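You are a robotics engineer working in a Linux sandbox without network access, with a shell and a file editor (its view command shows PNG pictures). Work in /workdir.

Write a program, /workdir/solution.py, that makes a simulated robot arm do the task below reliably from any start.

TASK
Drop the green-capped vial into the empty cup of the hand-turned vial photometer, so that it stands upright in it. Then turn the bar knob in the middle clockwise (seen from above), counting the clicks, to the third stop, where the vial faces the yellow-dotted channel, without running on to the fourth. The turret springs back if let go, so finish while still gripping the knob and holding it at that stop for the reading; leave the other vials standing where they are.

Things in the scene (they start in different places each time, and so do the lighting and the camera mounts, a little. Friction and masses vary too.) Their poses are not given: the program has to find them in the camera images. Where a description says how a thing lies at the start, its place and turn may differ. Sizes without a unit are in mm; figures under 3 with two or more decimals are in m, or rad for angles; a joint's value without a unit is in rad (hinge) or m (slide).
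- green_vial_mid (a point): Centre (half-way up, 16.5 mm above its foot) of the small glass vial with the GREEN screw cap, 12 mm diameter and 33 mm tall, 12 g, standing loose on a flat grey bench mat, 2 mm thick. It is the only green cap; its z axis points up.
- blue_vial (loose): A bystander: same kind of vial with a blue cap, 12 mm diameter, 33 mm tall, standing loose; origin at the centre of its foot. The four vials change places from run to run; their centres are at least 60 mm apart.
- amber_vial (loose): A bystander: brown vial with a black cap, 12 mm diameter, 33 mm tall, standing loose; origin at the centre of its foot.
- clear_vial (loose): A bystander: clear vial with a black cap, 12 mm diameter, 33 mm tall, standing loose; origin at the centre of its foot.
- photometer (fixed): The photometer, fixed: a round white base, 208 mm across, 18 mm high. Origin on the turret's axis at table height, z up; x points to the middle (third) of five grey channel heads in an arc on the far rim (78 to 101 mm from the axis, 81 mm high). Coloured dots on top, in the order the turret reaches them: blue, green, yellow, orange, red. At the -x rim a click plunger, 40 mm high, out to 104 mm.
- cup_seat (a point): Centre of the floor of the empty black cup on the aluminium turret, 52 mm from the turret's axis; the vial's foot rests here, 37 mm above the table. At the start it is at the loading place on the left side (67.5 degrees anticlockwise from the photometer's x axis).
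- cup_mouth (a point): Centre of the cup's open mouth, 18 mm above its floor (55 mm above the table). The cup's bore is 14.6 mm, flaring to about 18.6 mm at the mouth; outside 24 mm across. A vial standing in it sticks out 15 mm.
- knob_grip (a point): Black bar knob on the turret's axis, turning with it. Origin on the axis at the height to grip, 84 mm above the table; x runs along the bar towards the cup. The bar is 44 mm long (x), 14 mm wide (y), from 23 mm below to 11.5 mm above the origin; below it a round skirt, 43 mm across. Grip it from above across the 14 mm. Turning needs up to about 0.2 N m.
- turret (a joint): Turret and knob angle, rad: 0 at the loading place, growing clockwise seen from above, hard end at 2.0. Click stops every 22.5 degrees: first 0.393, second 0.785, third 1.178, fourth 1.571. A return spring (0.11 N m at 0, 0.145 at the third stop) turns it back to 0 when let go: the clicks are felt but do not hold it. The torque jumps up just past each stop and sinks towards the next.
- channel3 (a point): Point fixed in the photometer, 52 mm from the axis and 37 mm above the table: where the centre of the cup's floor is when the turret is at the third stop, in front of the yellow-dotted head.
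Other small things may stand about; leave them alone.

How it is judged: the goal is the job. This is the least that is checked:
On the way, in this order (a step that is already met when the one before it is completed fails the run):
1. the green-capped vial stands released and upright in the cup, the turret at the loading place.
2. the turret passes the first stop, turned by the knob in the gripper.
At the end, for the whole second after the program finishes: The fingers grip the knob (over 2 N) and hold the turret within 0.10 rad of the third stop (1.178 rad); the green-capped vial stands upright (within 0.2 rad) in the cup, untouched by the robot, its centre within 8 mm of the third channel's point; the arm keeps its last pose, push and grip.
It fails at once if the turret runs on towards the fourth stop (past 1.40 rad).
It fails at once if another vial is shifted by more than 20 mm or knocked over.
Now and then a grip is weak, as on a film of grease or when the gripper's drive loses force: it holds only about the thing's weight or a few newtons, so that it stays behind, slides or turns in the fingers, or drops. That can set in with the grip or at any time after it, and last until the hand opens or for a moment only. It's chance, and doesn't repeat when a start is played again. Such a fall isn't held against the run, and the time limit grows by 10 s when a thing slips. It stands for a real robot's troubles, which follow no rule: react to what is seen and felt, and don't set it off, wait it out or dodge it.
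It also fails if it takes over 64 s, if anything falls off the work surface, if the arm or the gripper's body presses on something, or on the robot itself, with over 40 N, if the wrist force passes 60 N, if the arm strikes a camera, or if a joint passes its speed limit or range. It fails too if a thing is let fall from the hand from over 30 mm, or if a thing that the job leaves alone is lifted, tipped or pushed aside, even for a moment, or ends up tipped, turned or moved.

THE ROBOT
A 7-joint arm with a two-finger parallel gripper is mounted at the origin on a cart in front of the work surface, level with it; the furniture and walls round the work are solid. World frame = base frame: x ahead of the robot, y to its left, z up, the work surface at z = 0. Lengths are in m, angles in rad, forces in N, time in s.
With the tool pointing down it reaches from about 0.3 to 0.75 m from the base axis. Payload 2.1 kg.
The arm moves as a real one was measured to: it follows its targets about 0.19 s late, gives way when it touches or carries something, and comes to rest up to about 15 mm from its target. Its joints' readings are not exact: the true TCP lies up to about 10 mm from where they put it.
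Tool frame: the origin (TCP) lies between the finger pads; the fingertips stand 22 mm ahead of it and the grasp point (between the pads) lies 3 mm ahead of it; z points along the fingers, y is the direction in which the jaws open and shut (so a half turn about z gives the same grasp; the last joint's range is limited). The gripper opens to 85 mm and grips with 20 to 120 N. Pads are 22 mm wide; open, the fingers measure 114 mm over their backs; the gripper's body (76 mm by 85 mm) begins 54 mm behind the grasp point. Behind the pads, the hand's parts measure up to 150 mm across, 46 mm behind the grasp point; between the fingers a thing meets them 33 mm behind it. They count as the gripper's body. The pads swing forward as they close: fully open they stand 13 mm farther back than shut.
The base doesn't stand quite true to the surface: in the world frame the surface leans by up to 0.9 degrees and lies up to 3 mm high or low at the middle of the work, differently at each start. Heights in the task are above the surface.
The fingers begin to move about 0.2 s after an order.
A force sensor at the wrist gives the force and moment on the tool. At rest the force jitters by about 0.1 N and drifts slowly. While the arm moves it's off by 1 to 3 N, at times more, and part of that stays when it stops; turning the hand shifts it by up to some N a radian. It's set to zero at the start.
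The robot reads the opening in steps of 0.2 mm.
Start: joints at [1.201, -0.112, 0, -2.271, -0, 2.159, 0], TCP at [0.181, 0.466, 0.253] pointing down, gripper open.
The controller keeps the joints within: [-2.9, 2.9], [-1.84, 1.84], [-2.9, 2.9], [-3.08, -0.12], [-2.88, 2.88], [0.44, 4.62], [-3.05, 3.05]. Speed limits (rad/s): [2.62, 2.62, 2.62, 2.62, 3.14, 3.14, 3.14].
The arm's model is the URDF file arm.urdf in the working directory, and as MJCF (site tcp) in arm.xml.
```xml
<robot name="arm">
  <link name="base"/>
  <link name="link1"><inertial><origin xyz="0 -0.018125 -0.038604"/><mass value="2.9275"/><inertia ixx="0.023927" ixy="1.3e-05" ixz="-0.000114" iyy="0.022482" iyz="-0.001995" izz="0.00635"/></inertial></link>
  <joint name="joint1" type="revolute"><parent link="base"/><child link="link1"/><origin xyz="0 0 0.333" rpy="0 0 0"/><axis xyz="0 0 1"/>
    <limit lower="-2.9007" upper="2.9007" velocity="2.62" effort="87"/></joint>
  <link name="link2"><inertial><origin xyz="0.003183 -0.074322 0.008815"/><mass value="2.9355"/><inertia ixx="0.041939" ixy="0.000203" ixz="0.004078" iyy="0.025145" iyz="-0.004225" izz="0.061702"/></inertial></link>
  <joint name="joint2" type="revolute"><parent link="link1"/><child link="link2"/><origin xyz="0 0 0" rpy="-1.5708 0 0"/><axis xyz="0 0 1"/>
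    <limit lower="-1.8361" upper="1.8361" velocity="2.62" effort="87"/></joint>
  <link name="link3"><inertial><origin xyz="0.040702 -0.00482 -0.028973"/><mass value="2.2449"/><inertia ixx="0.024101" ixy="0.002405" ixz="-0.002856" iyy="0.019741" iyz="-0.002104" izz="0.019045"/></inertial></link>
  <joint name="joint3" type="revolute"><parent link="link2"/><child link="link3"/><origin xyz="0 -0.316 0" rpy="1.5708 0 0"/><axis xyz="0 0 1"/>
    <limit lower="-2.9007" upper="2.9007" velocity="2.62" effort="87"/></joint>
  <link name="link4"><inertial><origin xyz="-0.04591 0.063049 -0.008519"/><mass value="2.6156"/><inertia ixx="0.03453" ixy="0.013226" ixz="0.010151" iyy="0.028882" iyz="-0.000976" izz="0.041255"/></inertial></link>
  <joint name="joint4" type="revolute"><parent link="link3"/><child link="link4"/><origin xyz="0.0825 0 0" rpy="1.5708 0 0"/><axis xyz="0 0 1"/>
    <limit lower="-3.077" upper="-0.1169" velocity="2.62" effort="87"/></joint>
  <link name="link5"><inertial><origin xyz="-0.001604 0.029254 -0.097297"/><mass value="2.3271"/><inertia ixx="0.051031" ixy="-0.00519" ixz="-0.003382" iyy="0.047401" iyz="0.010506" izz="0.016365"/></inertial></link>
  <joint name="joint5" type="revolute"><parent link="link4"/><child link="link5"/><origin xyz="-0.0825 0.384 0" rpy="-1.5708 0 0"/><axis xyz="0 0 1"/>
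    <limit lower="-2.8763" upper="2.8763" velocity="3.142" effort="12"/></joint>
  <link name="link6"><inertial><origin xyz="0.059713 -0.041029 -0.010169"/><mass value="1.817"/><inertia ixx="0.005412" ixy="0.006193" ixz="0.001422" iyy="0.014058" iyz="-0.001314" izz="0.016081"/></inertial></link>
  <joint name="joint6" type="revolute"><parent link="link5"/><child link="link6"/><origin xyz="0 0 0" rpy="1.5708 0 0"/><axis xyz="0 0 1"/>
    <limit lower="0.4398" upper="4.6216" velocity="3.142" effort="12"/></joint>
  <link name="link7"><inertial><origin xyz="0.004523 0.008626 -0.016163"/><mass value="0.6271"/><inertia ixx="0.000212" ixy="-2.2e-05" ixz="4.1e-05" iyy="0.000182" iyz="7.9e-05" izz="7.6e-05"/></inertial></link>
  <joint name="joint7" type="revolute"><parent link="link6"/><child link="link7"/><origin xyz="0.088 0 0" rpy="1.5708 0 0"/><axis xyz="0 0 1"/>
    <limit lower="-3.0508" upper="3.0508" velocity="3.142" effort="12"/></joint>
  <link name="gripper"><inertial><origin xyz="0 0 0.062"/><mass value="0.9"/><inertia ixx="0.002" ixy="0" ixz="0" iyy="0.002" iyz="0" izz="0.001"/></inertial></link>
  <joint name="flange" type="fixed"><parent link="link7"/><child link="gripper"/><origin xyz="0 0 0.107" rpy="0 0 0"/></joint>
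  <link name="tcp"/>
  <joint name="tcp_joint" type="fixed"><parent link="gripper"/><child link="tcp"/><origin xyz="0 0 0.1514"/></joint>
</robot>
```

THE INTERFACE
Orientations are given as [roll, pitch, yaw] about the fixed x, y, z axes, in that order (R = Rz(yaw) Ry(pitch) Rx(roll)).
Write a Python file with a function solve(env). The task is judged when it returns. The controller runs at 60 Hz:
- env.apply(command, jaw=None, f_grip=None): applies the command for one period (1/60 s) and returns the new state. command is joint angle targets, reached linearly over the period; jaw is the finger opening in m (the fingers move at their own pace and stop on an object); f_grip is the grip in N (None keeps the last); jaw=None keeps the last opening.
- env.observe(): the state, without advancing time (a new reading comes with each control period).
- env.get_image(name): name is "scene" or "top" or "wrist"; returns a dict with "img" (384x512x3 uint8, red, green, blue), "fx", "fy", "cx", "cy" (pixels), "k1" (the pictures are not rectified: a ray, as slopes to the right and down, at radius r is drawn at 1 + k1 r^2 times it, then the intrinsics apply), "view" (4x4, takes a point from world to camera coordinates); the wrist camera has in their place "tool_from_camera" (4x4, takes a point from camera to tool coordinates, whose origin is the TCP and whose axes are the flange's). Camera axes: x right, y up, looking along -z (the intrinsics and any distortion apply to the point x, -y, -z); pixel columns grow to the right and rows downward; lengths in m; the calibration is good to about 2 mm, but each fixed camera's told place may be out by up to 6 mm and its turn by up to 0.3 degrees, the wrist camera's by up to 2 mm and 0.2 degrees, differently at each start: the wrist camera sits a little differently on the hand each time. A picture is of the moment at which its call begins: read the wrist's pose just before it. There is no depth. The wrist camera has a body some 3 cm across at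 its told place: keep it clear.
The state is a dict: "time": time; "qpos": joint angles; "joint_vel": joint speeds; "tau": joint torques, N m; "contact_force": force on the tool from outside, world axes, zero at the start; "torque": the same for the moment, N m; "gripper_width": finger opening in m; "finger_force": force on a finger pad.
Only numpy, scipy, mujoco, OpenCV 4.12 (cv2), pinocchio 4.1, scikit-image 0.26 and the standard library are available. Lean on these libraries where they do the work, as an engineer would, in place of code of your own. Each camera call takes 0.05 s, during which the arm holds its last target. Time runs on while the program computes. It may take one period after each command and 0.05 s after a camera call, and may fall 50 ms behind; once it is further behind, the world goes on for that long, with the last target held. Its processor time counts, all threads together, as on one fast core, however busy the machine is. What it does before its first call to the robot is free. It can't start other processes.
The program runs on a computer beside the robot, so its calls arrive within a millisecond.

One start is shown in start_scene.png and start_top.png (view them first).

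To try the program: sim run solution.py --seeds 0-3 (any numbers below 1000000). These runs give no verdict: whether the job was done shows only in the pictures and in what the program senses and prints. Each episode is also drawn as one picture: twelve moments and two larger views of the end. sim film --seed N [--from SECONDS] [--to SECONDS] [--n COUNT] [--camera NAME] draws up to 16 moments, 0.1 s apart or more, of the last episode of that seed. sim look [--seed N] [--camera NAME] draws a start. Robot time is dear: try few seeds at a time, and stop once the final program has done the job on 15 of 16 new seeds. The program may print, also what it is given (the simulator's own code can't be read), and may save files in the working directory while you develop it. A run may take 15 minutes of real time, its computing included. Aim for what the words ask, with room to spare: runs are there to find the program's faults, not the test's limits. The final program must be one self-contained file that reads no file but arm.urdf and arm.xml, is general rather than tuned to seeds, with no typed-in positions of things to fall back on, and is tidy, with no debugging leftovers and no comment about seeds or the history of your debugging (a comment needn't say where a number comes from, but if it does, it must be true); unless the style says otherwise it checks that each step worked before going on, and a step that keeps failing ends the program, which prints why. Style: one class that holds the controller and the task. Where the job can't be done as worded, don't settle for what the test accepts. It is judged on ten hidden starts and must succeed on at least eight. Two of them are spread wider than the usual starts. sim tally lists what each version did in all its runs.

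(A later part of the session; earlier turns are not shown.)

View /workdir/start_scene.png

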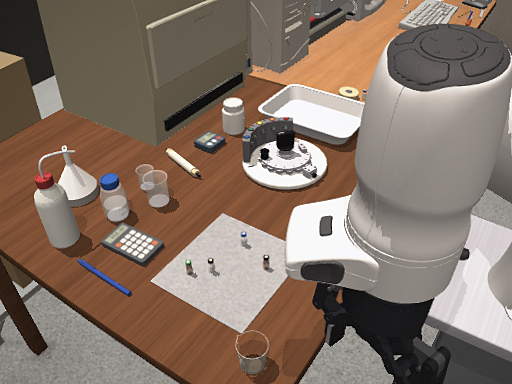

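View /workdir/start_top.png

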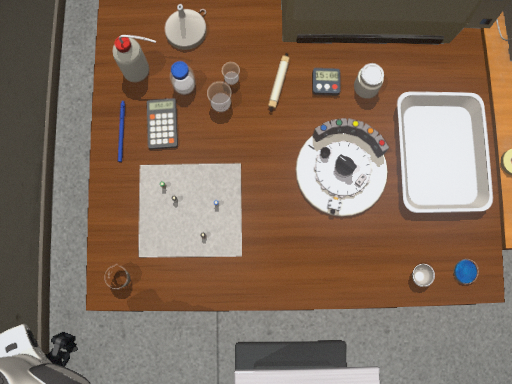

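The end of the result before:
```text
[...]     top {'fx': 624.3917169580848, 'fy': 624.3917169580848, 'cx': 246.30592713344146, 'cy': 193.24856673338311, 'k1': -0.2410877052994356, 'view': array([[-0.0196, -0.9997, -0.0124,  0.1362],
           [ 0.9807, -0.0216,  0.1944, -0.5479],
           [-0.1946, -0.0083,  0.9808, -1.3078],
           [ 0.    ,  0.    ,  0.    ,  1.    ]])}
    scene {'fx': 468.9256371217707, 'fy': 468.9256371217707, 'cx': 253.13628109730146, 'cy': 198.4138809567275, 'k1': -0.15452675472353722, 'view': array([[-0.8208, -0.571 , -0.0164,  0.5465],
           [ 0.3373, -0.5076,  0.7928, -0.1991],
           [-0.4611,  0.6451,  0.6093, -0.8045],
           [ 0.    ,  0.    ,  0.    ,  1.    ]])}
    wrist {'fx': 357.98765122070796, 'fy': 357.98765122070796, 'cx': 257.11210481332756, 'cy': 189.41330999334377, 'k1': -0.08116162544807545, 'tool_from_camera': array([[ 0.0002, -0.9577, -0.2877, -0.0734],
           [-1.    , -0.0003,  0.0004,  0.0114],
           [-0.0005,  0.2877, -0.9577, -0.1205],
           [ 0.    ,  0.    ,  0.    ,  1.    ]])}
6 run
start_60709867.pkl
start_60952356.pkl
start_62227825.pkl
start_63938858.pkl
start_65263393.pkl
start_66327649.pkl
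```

```bash
cd /workdir; cat > dev/rect.py <<'E'
import numpy as np, cv2, pickle, glob
def proj(c,view,P):
    p=P@view[:3,:3].T+view[:3,3]
    x=p[...,0]/-p[...,2]; y=p[...,1]/p[...,2]
    f=1+c['k1']*(x*x+y*y)
    return np.stack([c['fx']*x*f+c['cx'],c['fy']*y*f+c['cy']],-1)
def rect(c,view,x0,x1,y0,y1,z,res):
    X,Y=np.meshgrid(np.arange(x1,x0,-res),np.arange(y1,y0,-res),indexing='ij')
    uv=proj(c,view,np.stack([X,Y,X*0+z],-1)).astype(np.float32)
    return cv2.remap(c['img'],uv[...,0],uv[...,1],cv2.INTER_CUBIC)
if __name__=='__main__':
    ims=[]
    for f in sorted(glob.glob('data/start*')):
        d=pickle.load(open(f,'rb'));c=d['top']
        ims.append(rect(c,c['view'],0.3,0.75,-0.25,0.45,0.018,0.001)[:450,:700])
    im=np.vstack([np.hstack(ims[i:i+2]) for i in (0,2,4)])
    cv2.imwrite('dev/o.png',im[...,::-1])
E
python3 dev/rect.py
```

View /workdir/dev/o.png

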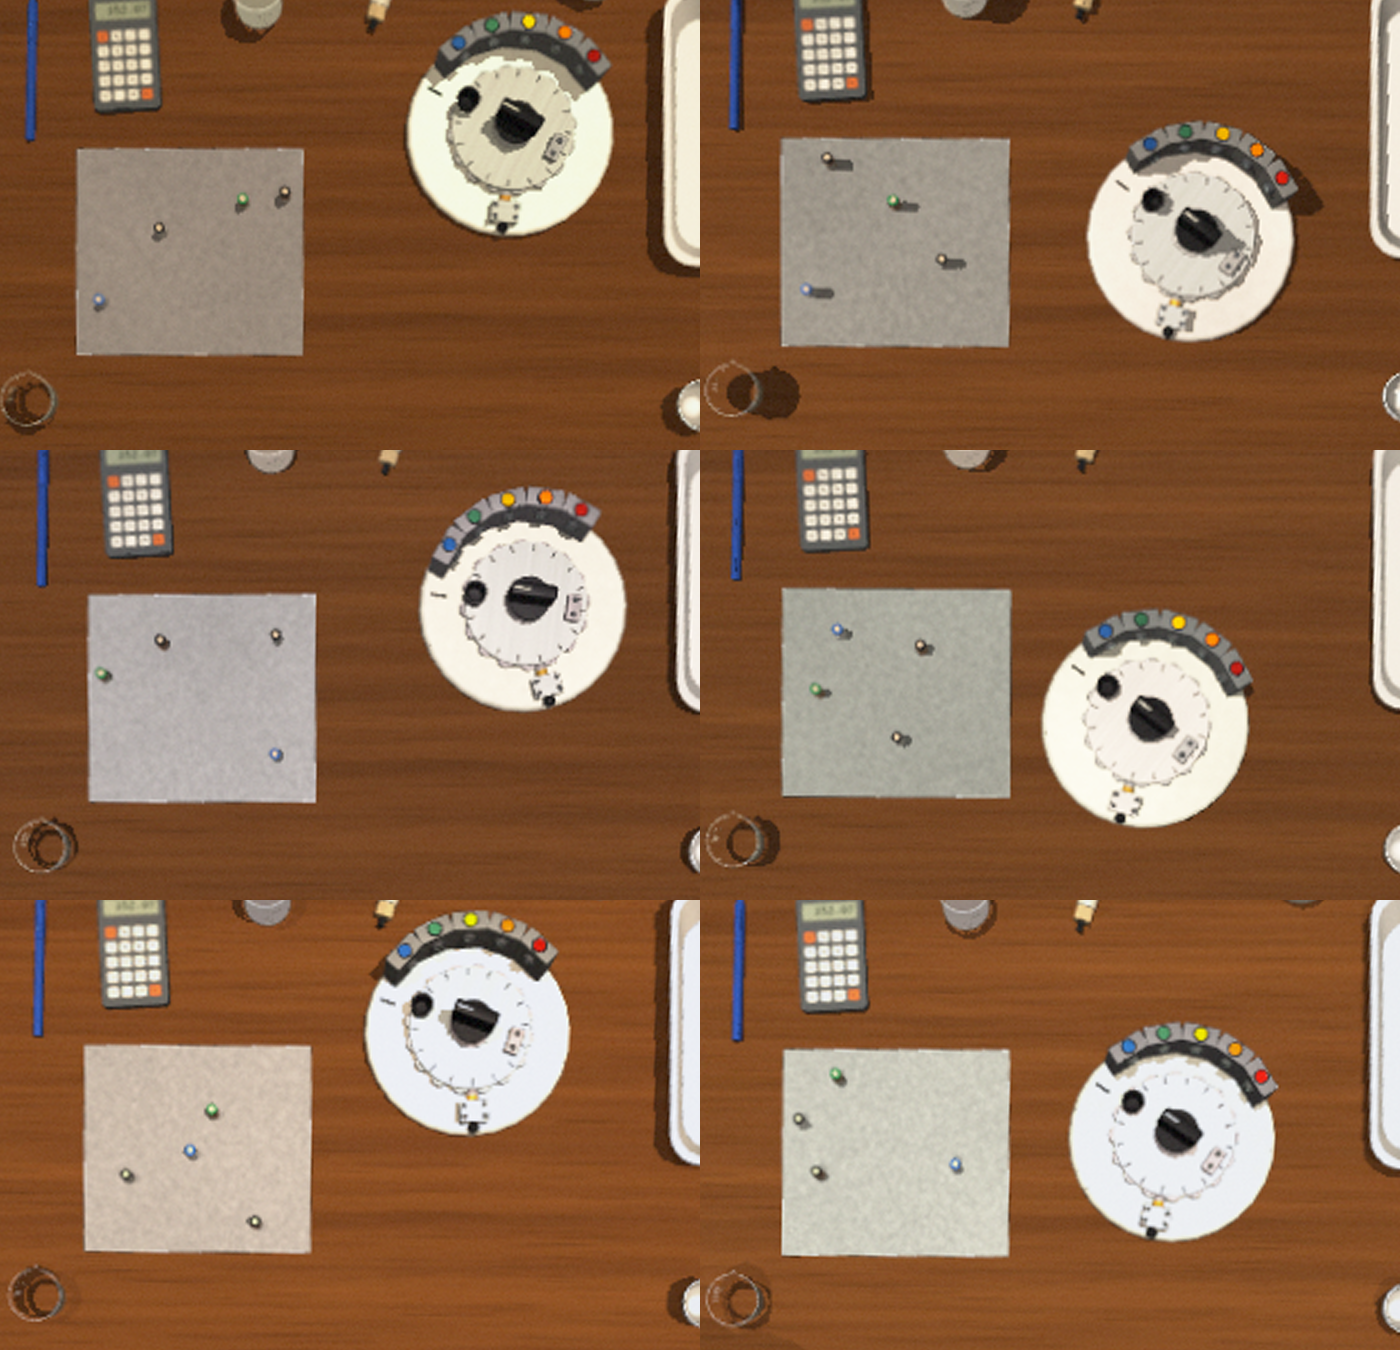

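```bash
cd /workdir; cat > dev/p1.py <<'E'
import numpy as np, pickle, os, mujoco, cv2
from scipy.spatial.transform import Rotation as Rot
m=mujoco.MjModel.from_xml_path('arm.xml'); d=mujoco.MjData(m)
def fk(q):
    d.qpos[:]=q; mujoco.mj_kinematics(m,d); mujoco.mj_comPos(m,d)
    T=np.eye(4);T[:3,:3]=d.site_xmat[0].reshape(3,3);T[:3,3]=d.site_xpos[0];return T
def ik(p,R,q):
    q=q.copy();J=np.zeros((6,7))
    for i in range(30):
        T=fk(q);mujoco.mj_jacSite(m,d,J[:3],J[3:],0)
        e=np.r_[p-T[:3,3],Rot.from_matrix(R@T[:3,:3].T).as_rotvec()]
        if np.abs(e).max()<1e-5:break
        K=J.copy();K[:,2]=0
        q+=K.T@np.linalg.solve(K@K.T+1e-5*np.eye(6),e)
    return q
def down(y): return Rot.from_euler('xyz',[np.pi,0,y]).as_matrix()
def solve(env):
    s=env.observe(); q=s['qpos'].copy(); log=[]; shots=[]
    st=dict(q=q,p=fk(q)[:3,3],y=1.201,off=np.zeros(7))
    def step(ki=0,jaw=None):
        s=env.apply(st['q']+st['off'],jaw=jaw)
        if ki: st['off']+=ki/60*(st['q']-s['qpos'])
        log.append(dict(s,qd=st['q'].copy(),off=st['off'].copy()))
    def move(p,y,T,jaw=None,ki=3):
        p0,y0=st['p'],st['y'];n=int(T*60);p=np.array(p)
        for i in range(1,n+1):
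            u=i/n;u=u**3*(10-15*u+6*u*u)
            st['q']=ik(p0+(p-p0)*u,down(y0+(y-y0)*u),st['q']);step(jaw=jaw)
        st['p'],st['y']=p,y
        for i in range(40):step()
        e0=fk(log[-1]['qpos'])[:3,3]-p
        for i in range(60):step(ki)
        print(p,e0*1000,(fk(log[-1]['qpos'])[:3,3]-p)*1000)
        s=env.observe()
        shots.append(dict(T=fk(s['qpos']),s=s,**{n:env.get_image(n) for n in('wrist','top','scene')}))
    np.set_printoptions(precision=3,suppress=True)
    # seed 0 only
    move([0.52,0.27,0.20],0,1.6)
    move([0.53,0.32,0.09],0,1.2,jaw=0.04)
    move([0.53,0.32,0.06],0,0.6,jaw=0.012)
    move([0.53,0.32,0.17],0,0.8,jaw=0.0)
    move([0.60,-0.02,0.17],-1.9,2.0,jaw=0.04)
    move([0.60,-0.02,0.13],-1.9,0.7,jaw=0.012)
    move([0.59,-0.05,0.15],1.18,2.4,jaw=0.04)
    pickle.dump((log,shots),open('data/p1.pkl','wb'))
E
sim run dev/p1.py --seeds 0; python3 - <<'E'
import pickle,cv2,numpy as np
log,sh=pickle.load(open('/workdir/data/p1.pkl','rb'))
ims=[s['wrist']['img'] for s in sh]+[sh[-1]['top']['img'],sh[-1]['scene']['img']]
cv2.imwrite('/workdir/dev/o.png',np.vstack([np.hstack(ims[i:i+3]) for i in(0,3,6)])[...,::-1])
E
```

View /workdir/dev/o.png

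```text
seed 0: ran (23.32 s)
  peaks (forces smoothed over 0.04 s; joint_speed as a share of its limit): {'wrist_N': 1.56, 'joint_speed': 0.63}
  printed:
    [0.52 0.27 0.2 ] [-2.015 -3.85  -3.626] [ 0.505  0.236 -0.04 ]
    [0.53 0.32 0.09] [-1.495 -2.161 -0.238] [ 1.729  1.254 -0.43 ]
    [0.53 0.32 0.06] [-1.507 -1.501 -2.58 ] [1.32  0.41  0.048]
    [0.53 0.32 0.17] [4.964 2.915 4.257] [-0.406 -0.367 -0.593]
    [ 0.6  -0.02  0.17] [-9.7    0.521 -0.818] [ 1.265 -0.419 -0.612]
    [ 0.6  -0.02  0.13] [ 5.895 -0.15  -2.174] [-0.107  0.041 -0.097]
    [ 0.59 -0.05  0.15] [ 2.707  2.082 -0.334] [-2.868  0.294  0.642]
seed 0 drawn, picture: /workdir/pics/film_7_0.png
1 run
```

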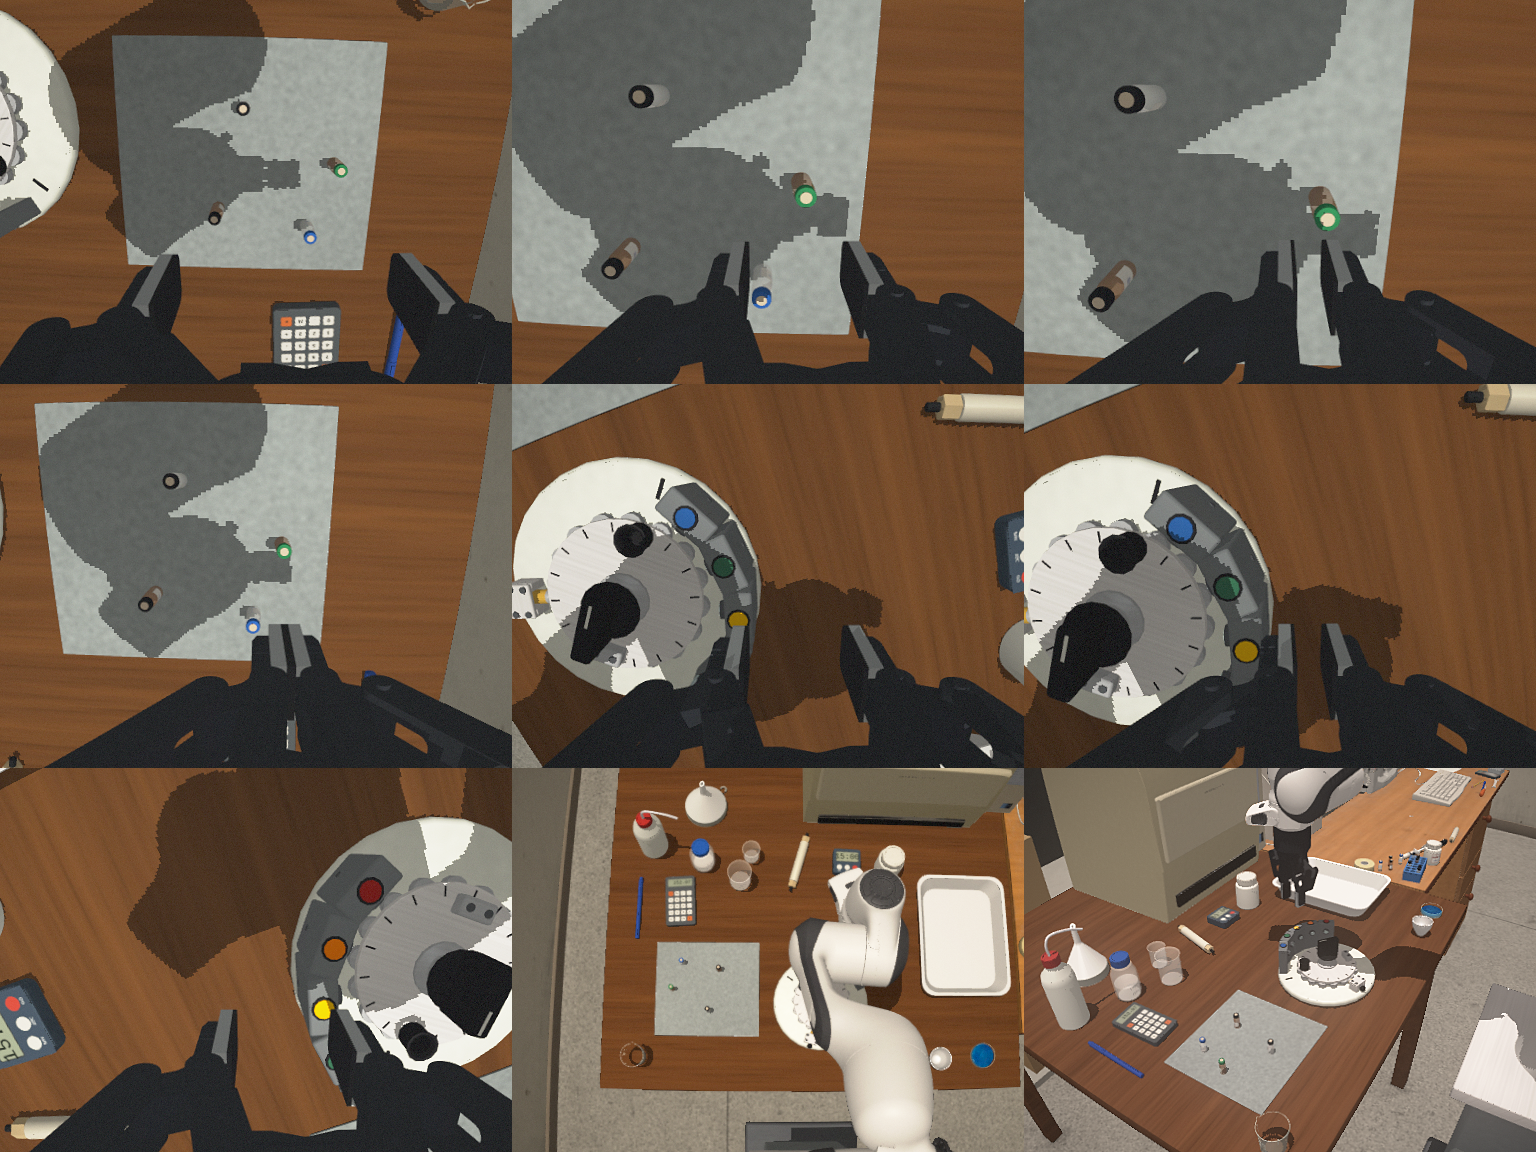

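```bash
cd /workdir; cat > dev/plot.py <<'E'
import numpy as np, cv2
COL=[(200,0,0),(0,150,0),(0,0,220),(0,160,200),(180,0,180),(150,150,0),(0,0,0)]
def plot(t,panels,fn='/workdir/dev/o.png',W=1500,H=170):
    im=np.full((H*len(panels),W,3),255,np.uint8);t=np.array(t)
    X=lambda t_:((t_-t[0])/(t[-1]-t[0])*(W-70)+60)
    for k,(name,Y) in enumerate(panels):
        Y=np.array(Y).reshape(len(t),-1);lo,hi=Y.min(),Y.max()+1e-9
        f=lambda y:k*H+H-10-(y-lo)/(hi-lo)*(H-25)
        for s in range(int(np.ceil(t[0])),int(t[-1])+1):
            cv2.line(im,(int(X(s)),k*H),(int(X(s)),k*H+H),(225,225,225));cv2.putText(im,str(s),(int(X(s)),k*H+H-1),0,.35,(90,90,90))
        if lo<0<hi:cv2.line(im,(60,int(f(0))),(W,int(f(0))),(170,170,170))
        for j in range(Y.shape[1]):cv2.polylines(im,[np.c_[X(t),f(Y[:,j])].astype(np.int32)],False,COL[j%7],1,cv2.LINE_AA)
        cv2.putText(im,'%.3g'%hi,(0,k*H+20),0,.4,(0,0,0));cv2.putText(im,'%.3g'%lo,(0,k*H+H-10),0,.4,(0,0,0));cv2.putText(im,name,(0,k*H+H//2),0,.5,(0,0,200))
    cv2.imwrite(fn,im)
E
cat > dev/a1.py <<'E'
import sys;sys.path.insert(0,'dev')
from p1 import *
from plot import plot
log,sh=pickle.load(open('data/p1.pkl','rb'))
g=lambda k:np.array([l[k] for l in log])
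t=g('time');q=g('qpos');c=g('qd')+g('off')
P=[('j%d'%(j+1),np.c_[(c-q)[:,j].clip(-.03,.03),(g('qd')-q)[:,j].clip(-.03,.03),(g('joint_vel')[:,j]*.19).clip(-.03,.03)]) for j in range(7)]
plot(t,P+[('F',g('contact_force')),('w',g('gripper_width'))],H=150)
E
python3 dev/a1.py
```

View /workdir/dev/o.png

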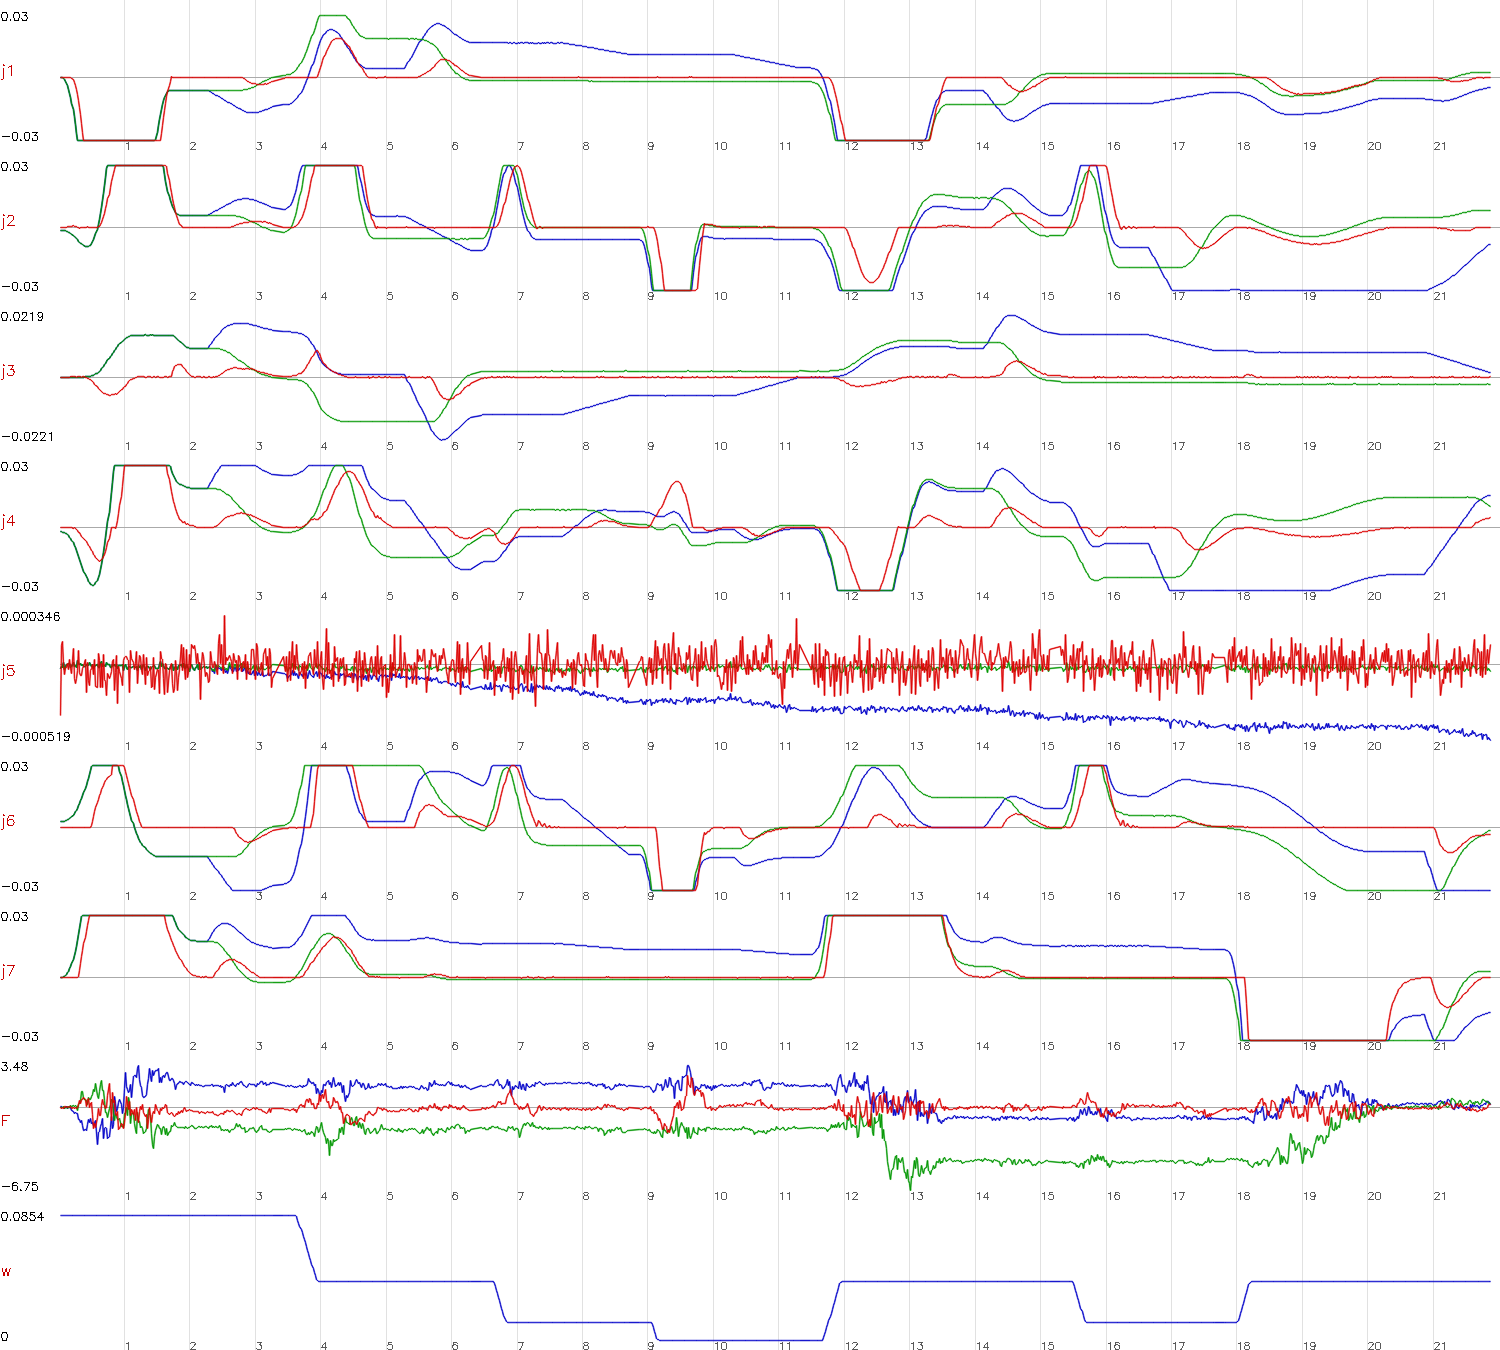

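```bash
cd /workdir; cat > dev/a2.py <<'E'
import sys;sys.path.insert(0,'dev')
from p1 import *
from plot import plot
from scipy.optimize import least_squares, nnls
np.set_printoptions(precision=3,suppress=True,linewidth=150)
log,sh=pickle.load(open('data/p1.pkl','rb'))
g=lambda k:np.array([l[k] for l in log])
t=g('time');q=g('qpos');c=g('qd')+g('off');v=g('joint_vel');tau=g('tau')
Js=[];G=[];Ms=[]
for a,b in zip(q,v):
    d.qpos[:]=a;d.qvel[:]=b;mujoco.mj_forward(m,d);J=np.zeros((6,7));mujoco.mj_jacBody(m,d,J[:3],J[3:],m.nbody-1);Js.append(J);G.append(d.qfrc_bias.copy())
Js=np.array(Js);G=np.array(G);y=tau-G
for dl in np.arange(0,5,1.):
    cc=np.array([np.interp(t-dl/60,t,c[:,j]) for j in range(7)]).T;e=cc-q
    cols=[]
    for x in (e,-v):
        for j in range(7):z=np.zeros_like(e);z[:,j]=x[:,j];cols.append(z)
        for s in (slice(0,3),slice(3,6)):cols.append(np.einsum('nij,nik,nk->nj',Js[:,s],Js[:,s],x))
    for j in range(7):z=np.zeros_like(e);z[:,j]=1;cols.append(z)
    A=np.stack([k.ravel() for k in cols],1);x=np.linalg.lstsq(A,y.ravel(),rcond=None)[0]
    print(dl,(A@x-y.ravel()).reshape(-1,7).std(0),'\n',x[:9],x[9:18],x[18:])
plot(t,[('j%d'%(j+1),np.c_[y[:,j],np.tanh(v[:,j]*100)*.5]) for j in range(7)])
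E
python3 dev/a2.py
```

View /workdir/dev/o.png

```text
0.0 [0.208 0.296 0.14  0.258 0.099 0.177 0.219] 
 [ 36.932  29.555  44.688  23.643 363.495  25.817   0.627 239.684   2.099] [ 7.906  6.892  9.414  5.295 -0.213  3.605 -0.188 30.732  0.482] [-0.225 -0.454 -0.038  0.229  0.154  0.087  0.246]
1.0 [0.176 0.237 0.133 0.216 0.093 0.148 0.219] 
 [ 38.368  29.679  46.038  23.708 316.771  27.555   0.495 278.355   2.328] [ 7.538  6.999  9.369  5.38  -1.163  3.696 -0.188 33.44   0.463] [-0.269 -0.353 -0.088  0.174  0.141  0.074  0.244]
2.0 [0.156 0.176 0.133 0.177 0.089 0.117 0.22 ] 
 [ 39.09   29.517  47.516  23.332 264.522  29.225   0.356 322.679   2.517] [ 6.987  7.092  8.985  5.342 -2.459  3.705 -0.181 35.824  0.423] [-0.32  -0.24  -0.146  0.108  0.127  0.06   0.242]
3.0 [0.158 0.126 0.144 0.153 0.089 0.087 0.221] 
 [ 39.013  29.145  49.102  22.476 208.149  30.781   0.247 371.52    2.633] [ 6.274  7.193  8.174  5.169 -4.187  3.618 -0.159 37.474  0.36 ] [-0.377 -0.119 -0.212  0.035  0.111  0.044  0.24 ]
4.0 [0.187 0.121 0.168 0.155 0.093 0.062 0.221] 
 [ 38.153  28.688  50.742  21.161 150.356  32.178   0.205 422.343   2.646] [ 5.44   7.316  6.872  4.858 -6.335  3.429 -0.119 37.874  0.273] [-0.439  0.006 -0.283 -0.042  0.095  0.029  0.237]
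```

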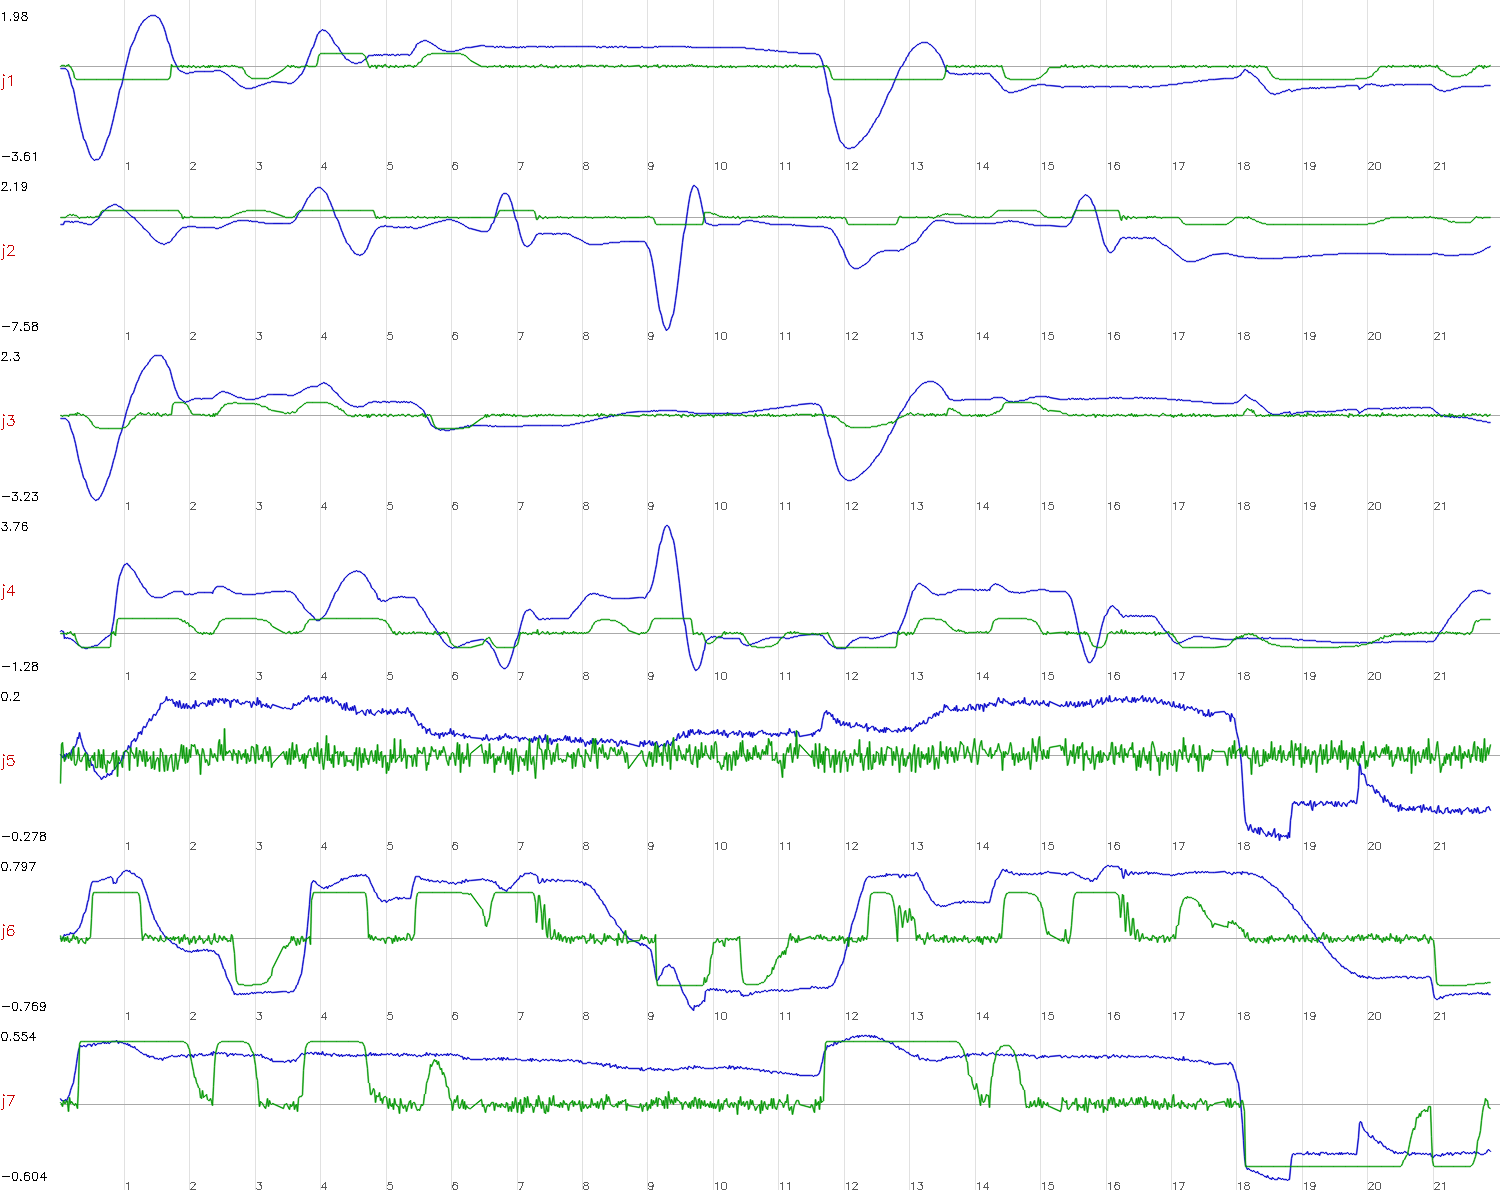

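```bash
cd /workdir; cat > dev/mysim.py <<'E'
import sys;sys.path.insert(0,'/workdir/dev')
import numpy as np, mujoco, pickle
KQ=np.array([40,30,50,25,35,25,10.]);DQ=np.array([4,6,5,5,3,2,1.]);KX=np.array([400]*3+[15.]*3);DX=np.array([37]*3+[2.]*3)
class Sim:
    def __init__(s,q,fr,bias,delay=.04,dq=DQ):
        s.m=mujoco.MjModel.from_xml_path('/workdir/arm.xml');s.m.opt.timestep=1/600;s.m.opt.gravity[:]=0
        s.m.dof_frictionloss[:]=fr;s.m.dof_solimp[:,:2]=.9999;s.m.dof_solref[:,0]=.004
        s.d=mujoco.MjData(s.m);s.d.qpos[:]=q;s.c=q.copy();s.buf=[q.copy()]*max(1,int(delay*600));s.bias=bias;s.J=np.zeros((6,7));s.dq=dq
        mujoco.mj_forward(s.m,s.d)
    def observe(s):return dict(qpos=s.d.qpos.copy(),joint_vel=s.d.qvel.copy(),time=s.d.time)
    def apply(s,c,**k):
        J=s.J;mujoco.mj_jacBody(s.m,s.d,J[:3],J[3:],s.m.nbody-1)
        K=np.diag(KQ)+J.T*KX@J;D=np.diag(s.dq)+J.T*DX@J
        for i in range(10):
            s.buf.append(s.c+(c-s.c)*(i+1)/10);u=s.buf.pop(0)
            s.d.qfrc_applied[:]=K@(u-s.d.qpos)-D@s.d.qvel-s.bias
            mujoco.mj_step(s.m,s.d)
        s.c=c.copy();return s.observe()
if __name__=='__main__':
    from scipy.optimize import least_squares
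    from plot import plot
    np.set_printoptions(precision=3,suppress=True,linewidth=150)
    log,sh=pickle.load(open('data/p1.pkl','rb'));log=log[:1000]
    g=lambda k:np.array([l[k] for l in log]);t=g('time');q=g('qpos');c=g('qd')+g('off')
    def run(x,dl):
        S=Sim(q[0],np.abs(x[:7]),x[7:14],dl,np.abs(x[14:]));o=[];tp=0
        for ti,ci in zip(t,c):
            for k in range(int(round((ti-tp)*60))-1):S.apply(S.c)
            o.append(S.apply(ci)['qpos']);tp=ti
        return np.array(o)
    x=np.r_[.45,.9,.5,.9,.5,.6,.4,0,-.8,0,.5,0,0,0,DQ]
    for dl in(.02,.04,.06):
        r=least_squares(lambda z:(run(z-3,dl)-q).ravel(),x+3,diff_step=1e-2,max_nfev=6,loss='soft_l1',f_scale=.002)
        print(dl,r.x-3,r.fun.reshape(-1,7).std(0)*1000,flush=True)
E
time python3 dev/mysim.py
```

```bash
cd /workdir; cat > dev/a3.py <<'E'
import sys;sys.path.insert(0,'dev')
from p1 import *
log,sh=pickle.load(open('data/p1.pkl','rb'))
def z(i,x0,y0,w,h,k): 
    im=sh[i]['wrist']['img'][y0:y0+h,x0:x0+w]; im=(255*(im/255.)**.6).astype(np.uint8)
    return cv2.resize(im,None,fx=k,fy=k,interpolation=cv2.INTER_CUBIC)
cv2.imwrite('dev/o.png',np.vstack([np.hstack([z(5,0,80,250,230,3),z(6,262,80,250,230,3)]),np.hstack([z(2,220,170,150,138,5),z(0,200,90,150,138,5)])])[...,::-1])
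E
python3 dev/a3.py
```

View /workdir/dev/o.png

```text
0.02 [ 0.903  1.38   0.495  0.927  0.558  0.649  0.384  0.077 -1.335  0.151  0.503  0.059  0.024 -0.017  4.497  6.374  5.016  5.279  3.     2.258  2.537] [11.03   6.728  1.732  4.817  0.013  5.008  3.684]
0.04 [ 1.087  1.413  0.561  0.918  0.5    0.648  0.397 -0.08  -1.222  0.158  0.391 -0.    -0.014 -0.003  4.166  6.213  5.009  5.145  3.     2.07   1.746] [7.29  4.449 2.369 3.468 0.013 3.638 2.576]
0.06 [ 0.793  1.337  0.502  0.889  0.5    0.636  0.396  0.115 -1.437  0.139  0.593  0.     0.052 -0.004  4.971  6.468  5.027  5.321  3.     2.241  1.29 ] [2.326 2.045 1.483 1.81  0.013 1.616 1.701]

real	0m33.493s
user	0m36.432s
sys	0m0.132s
```

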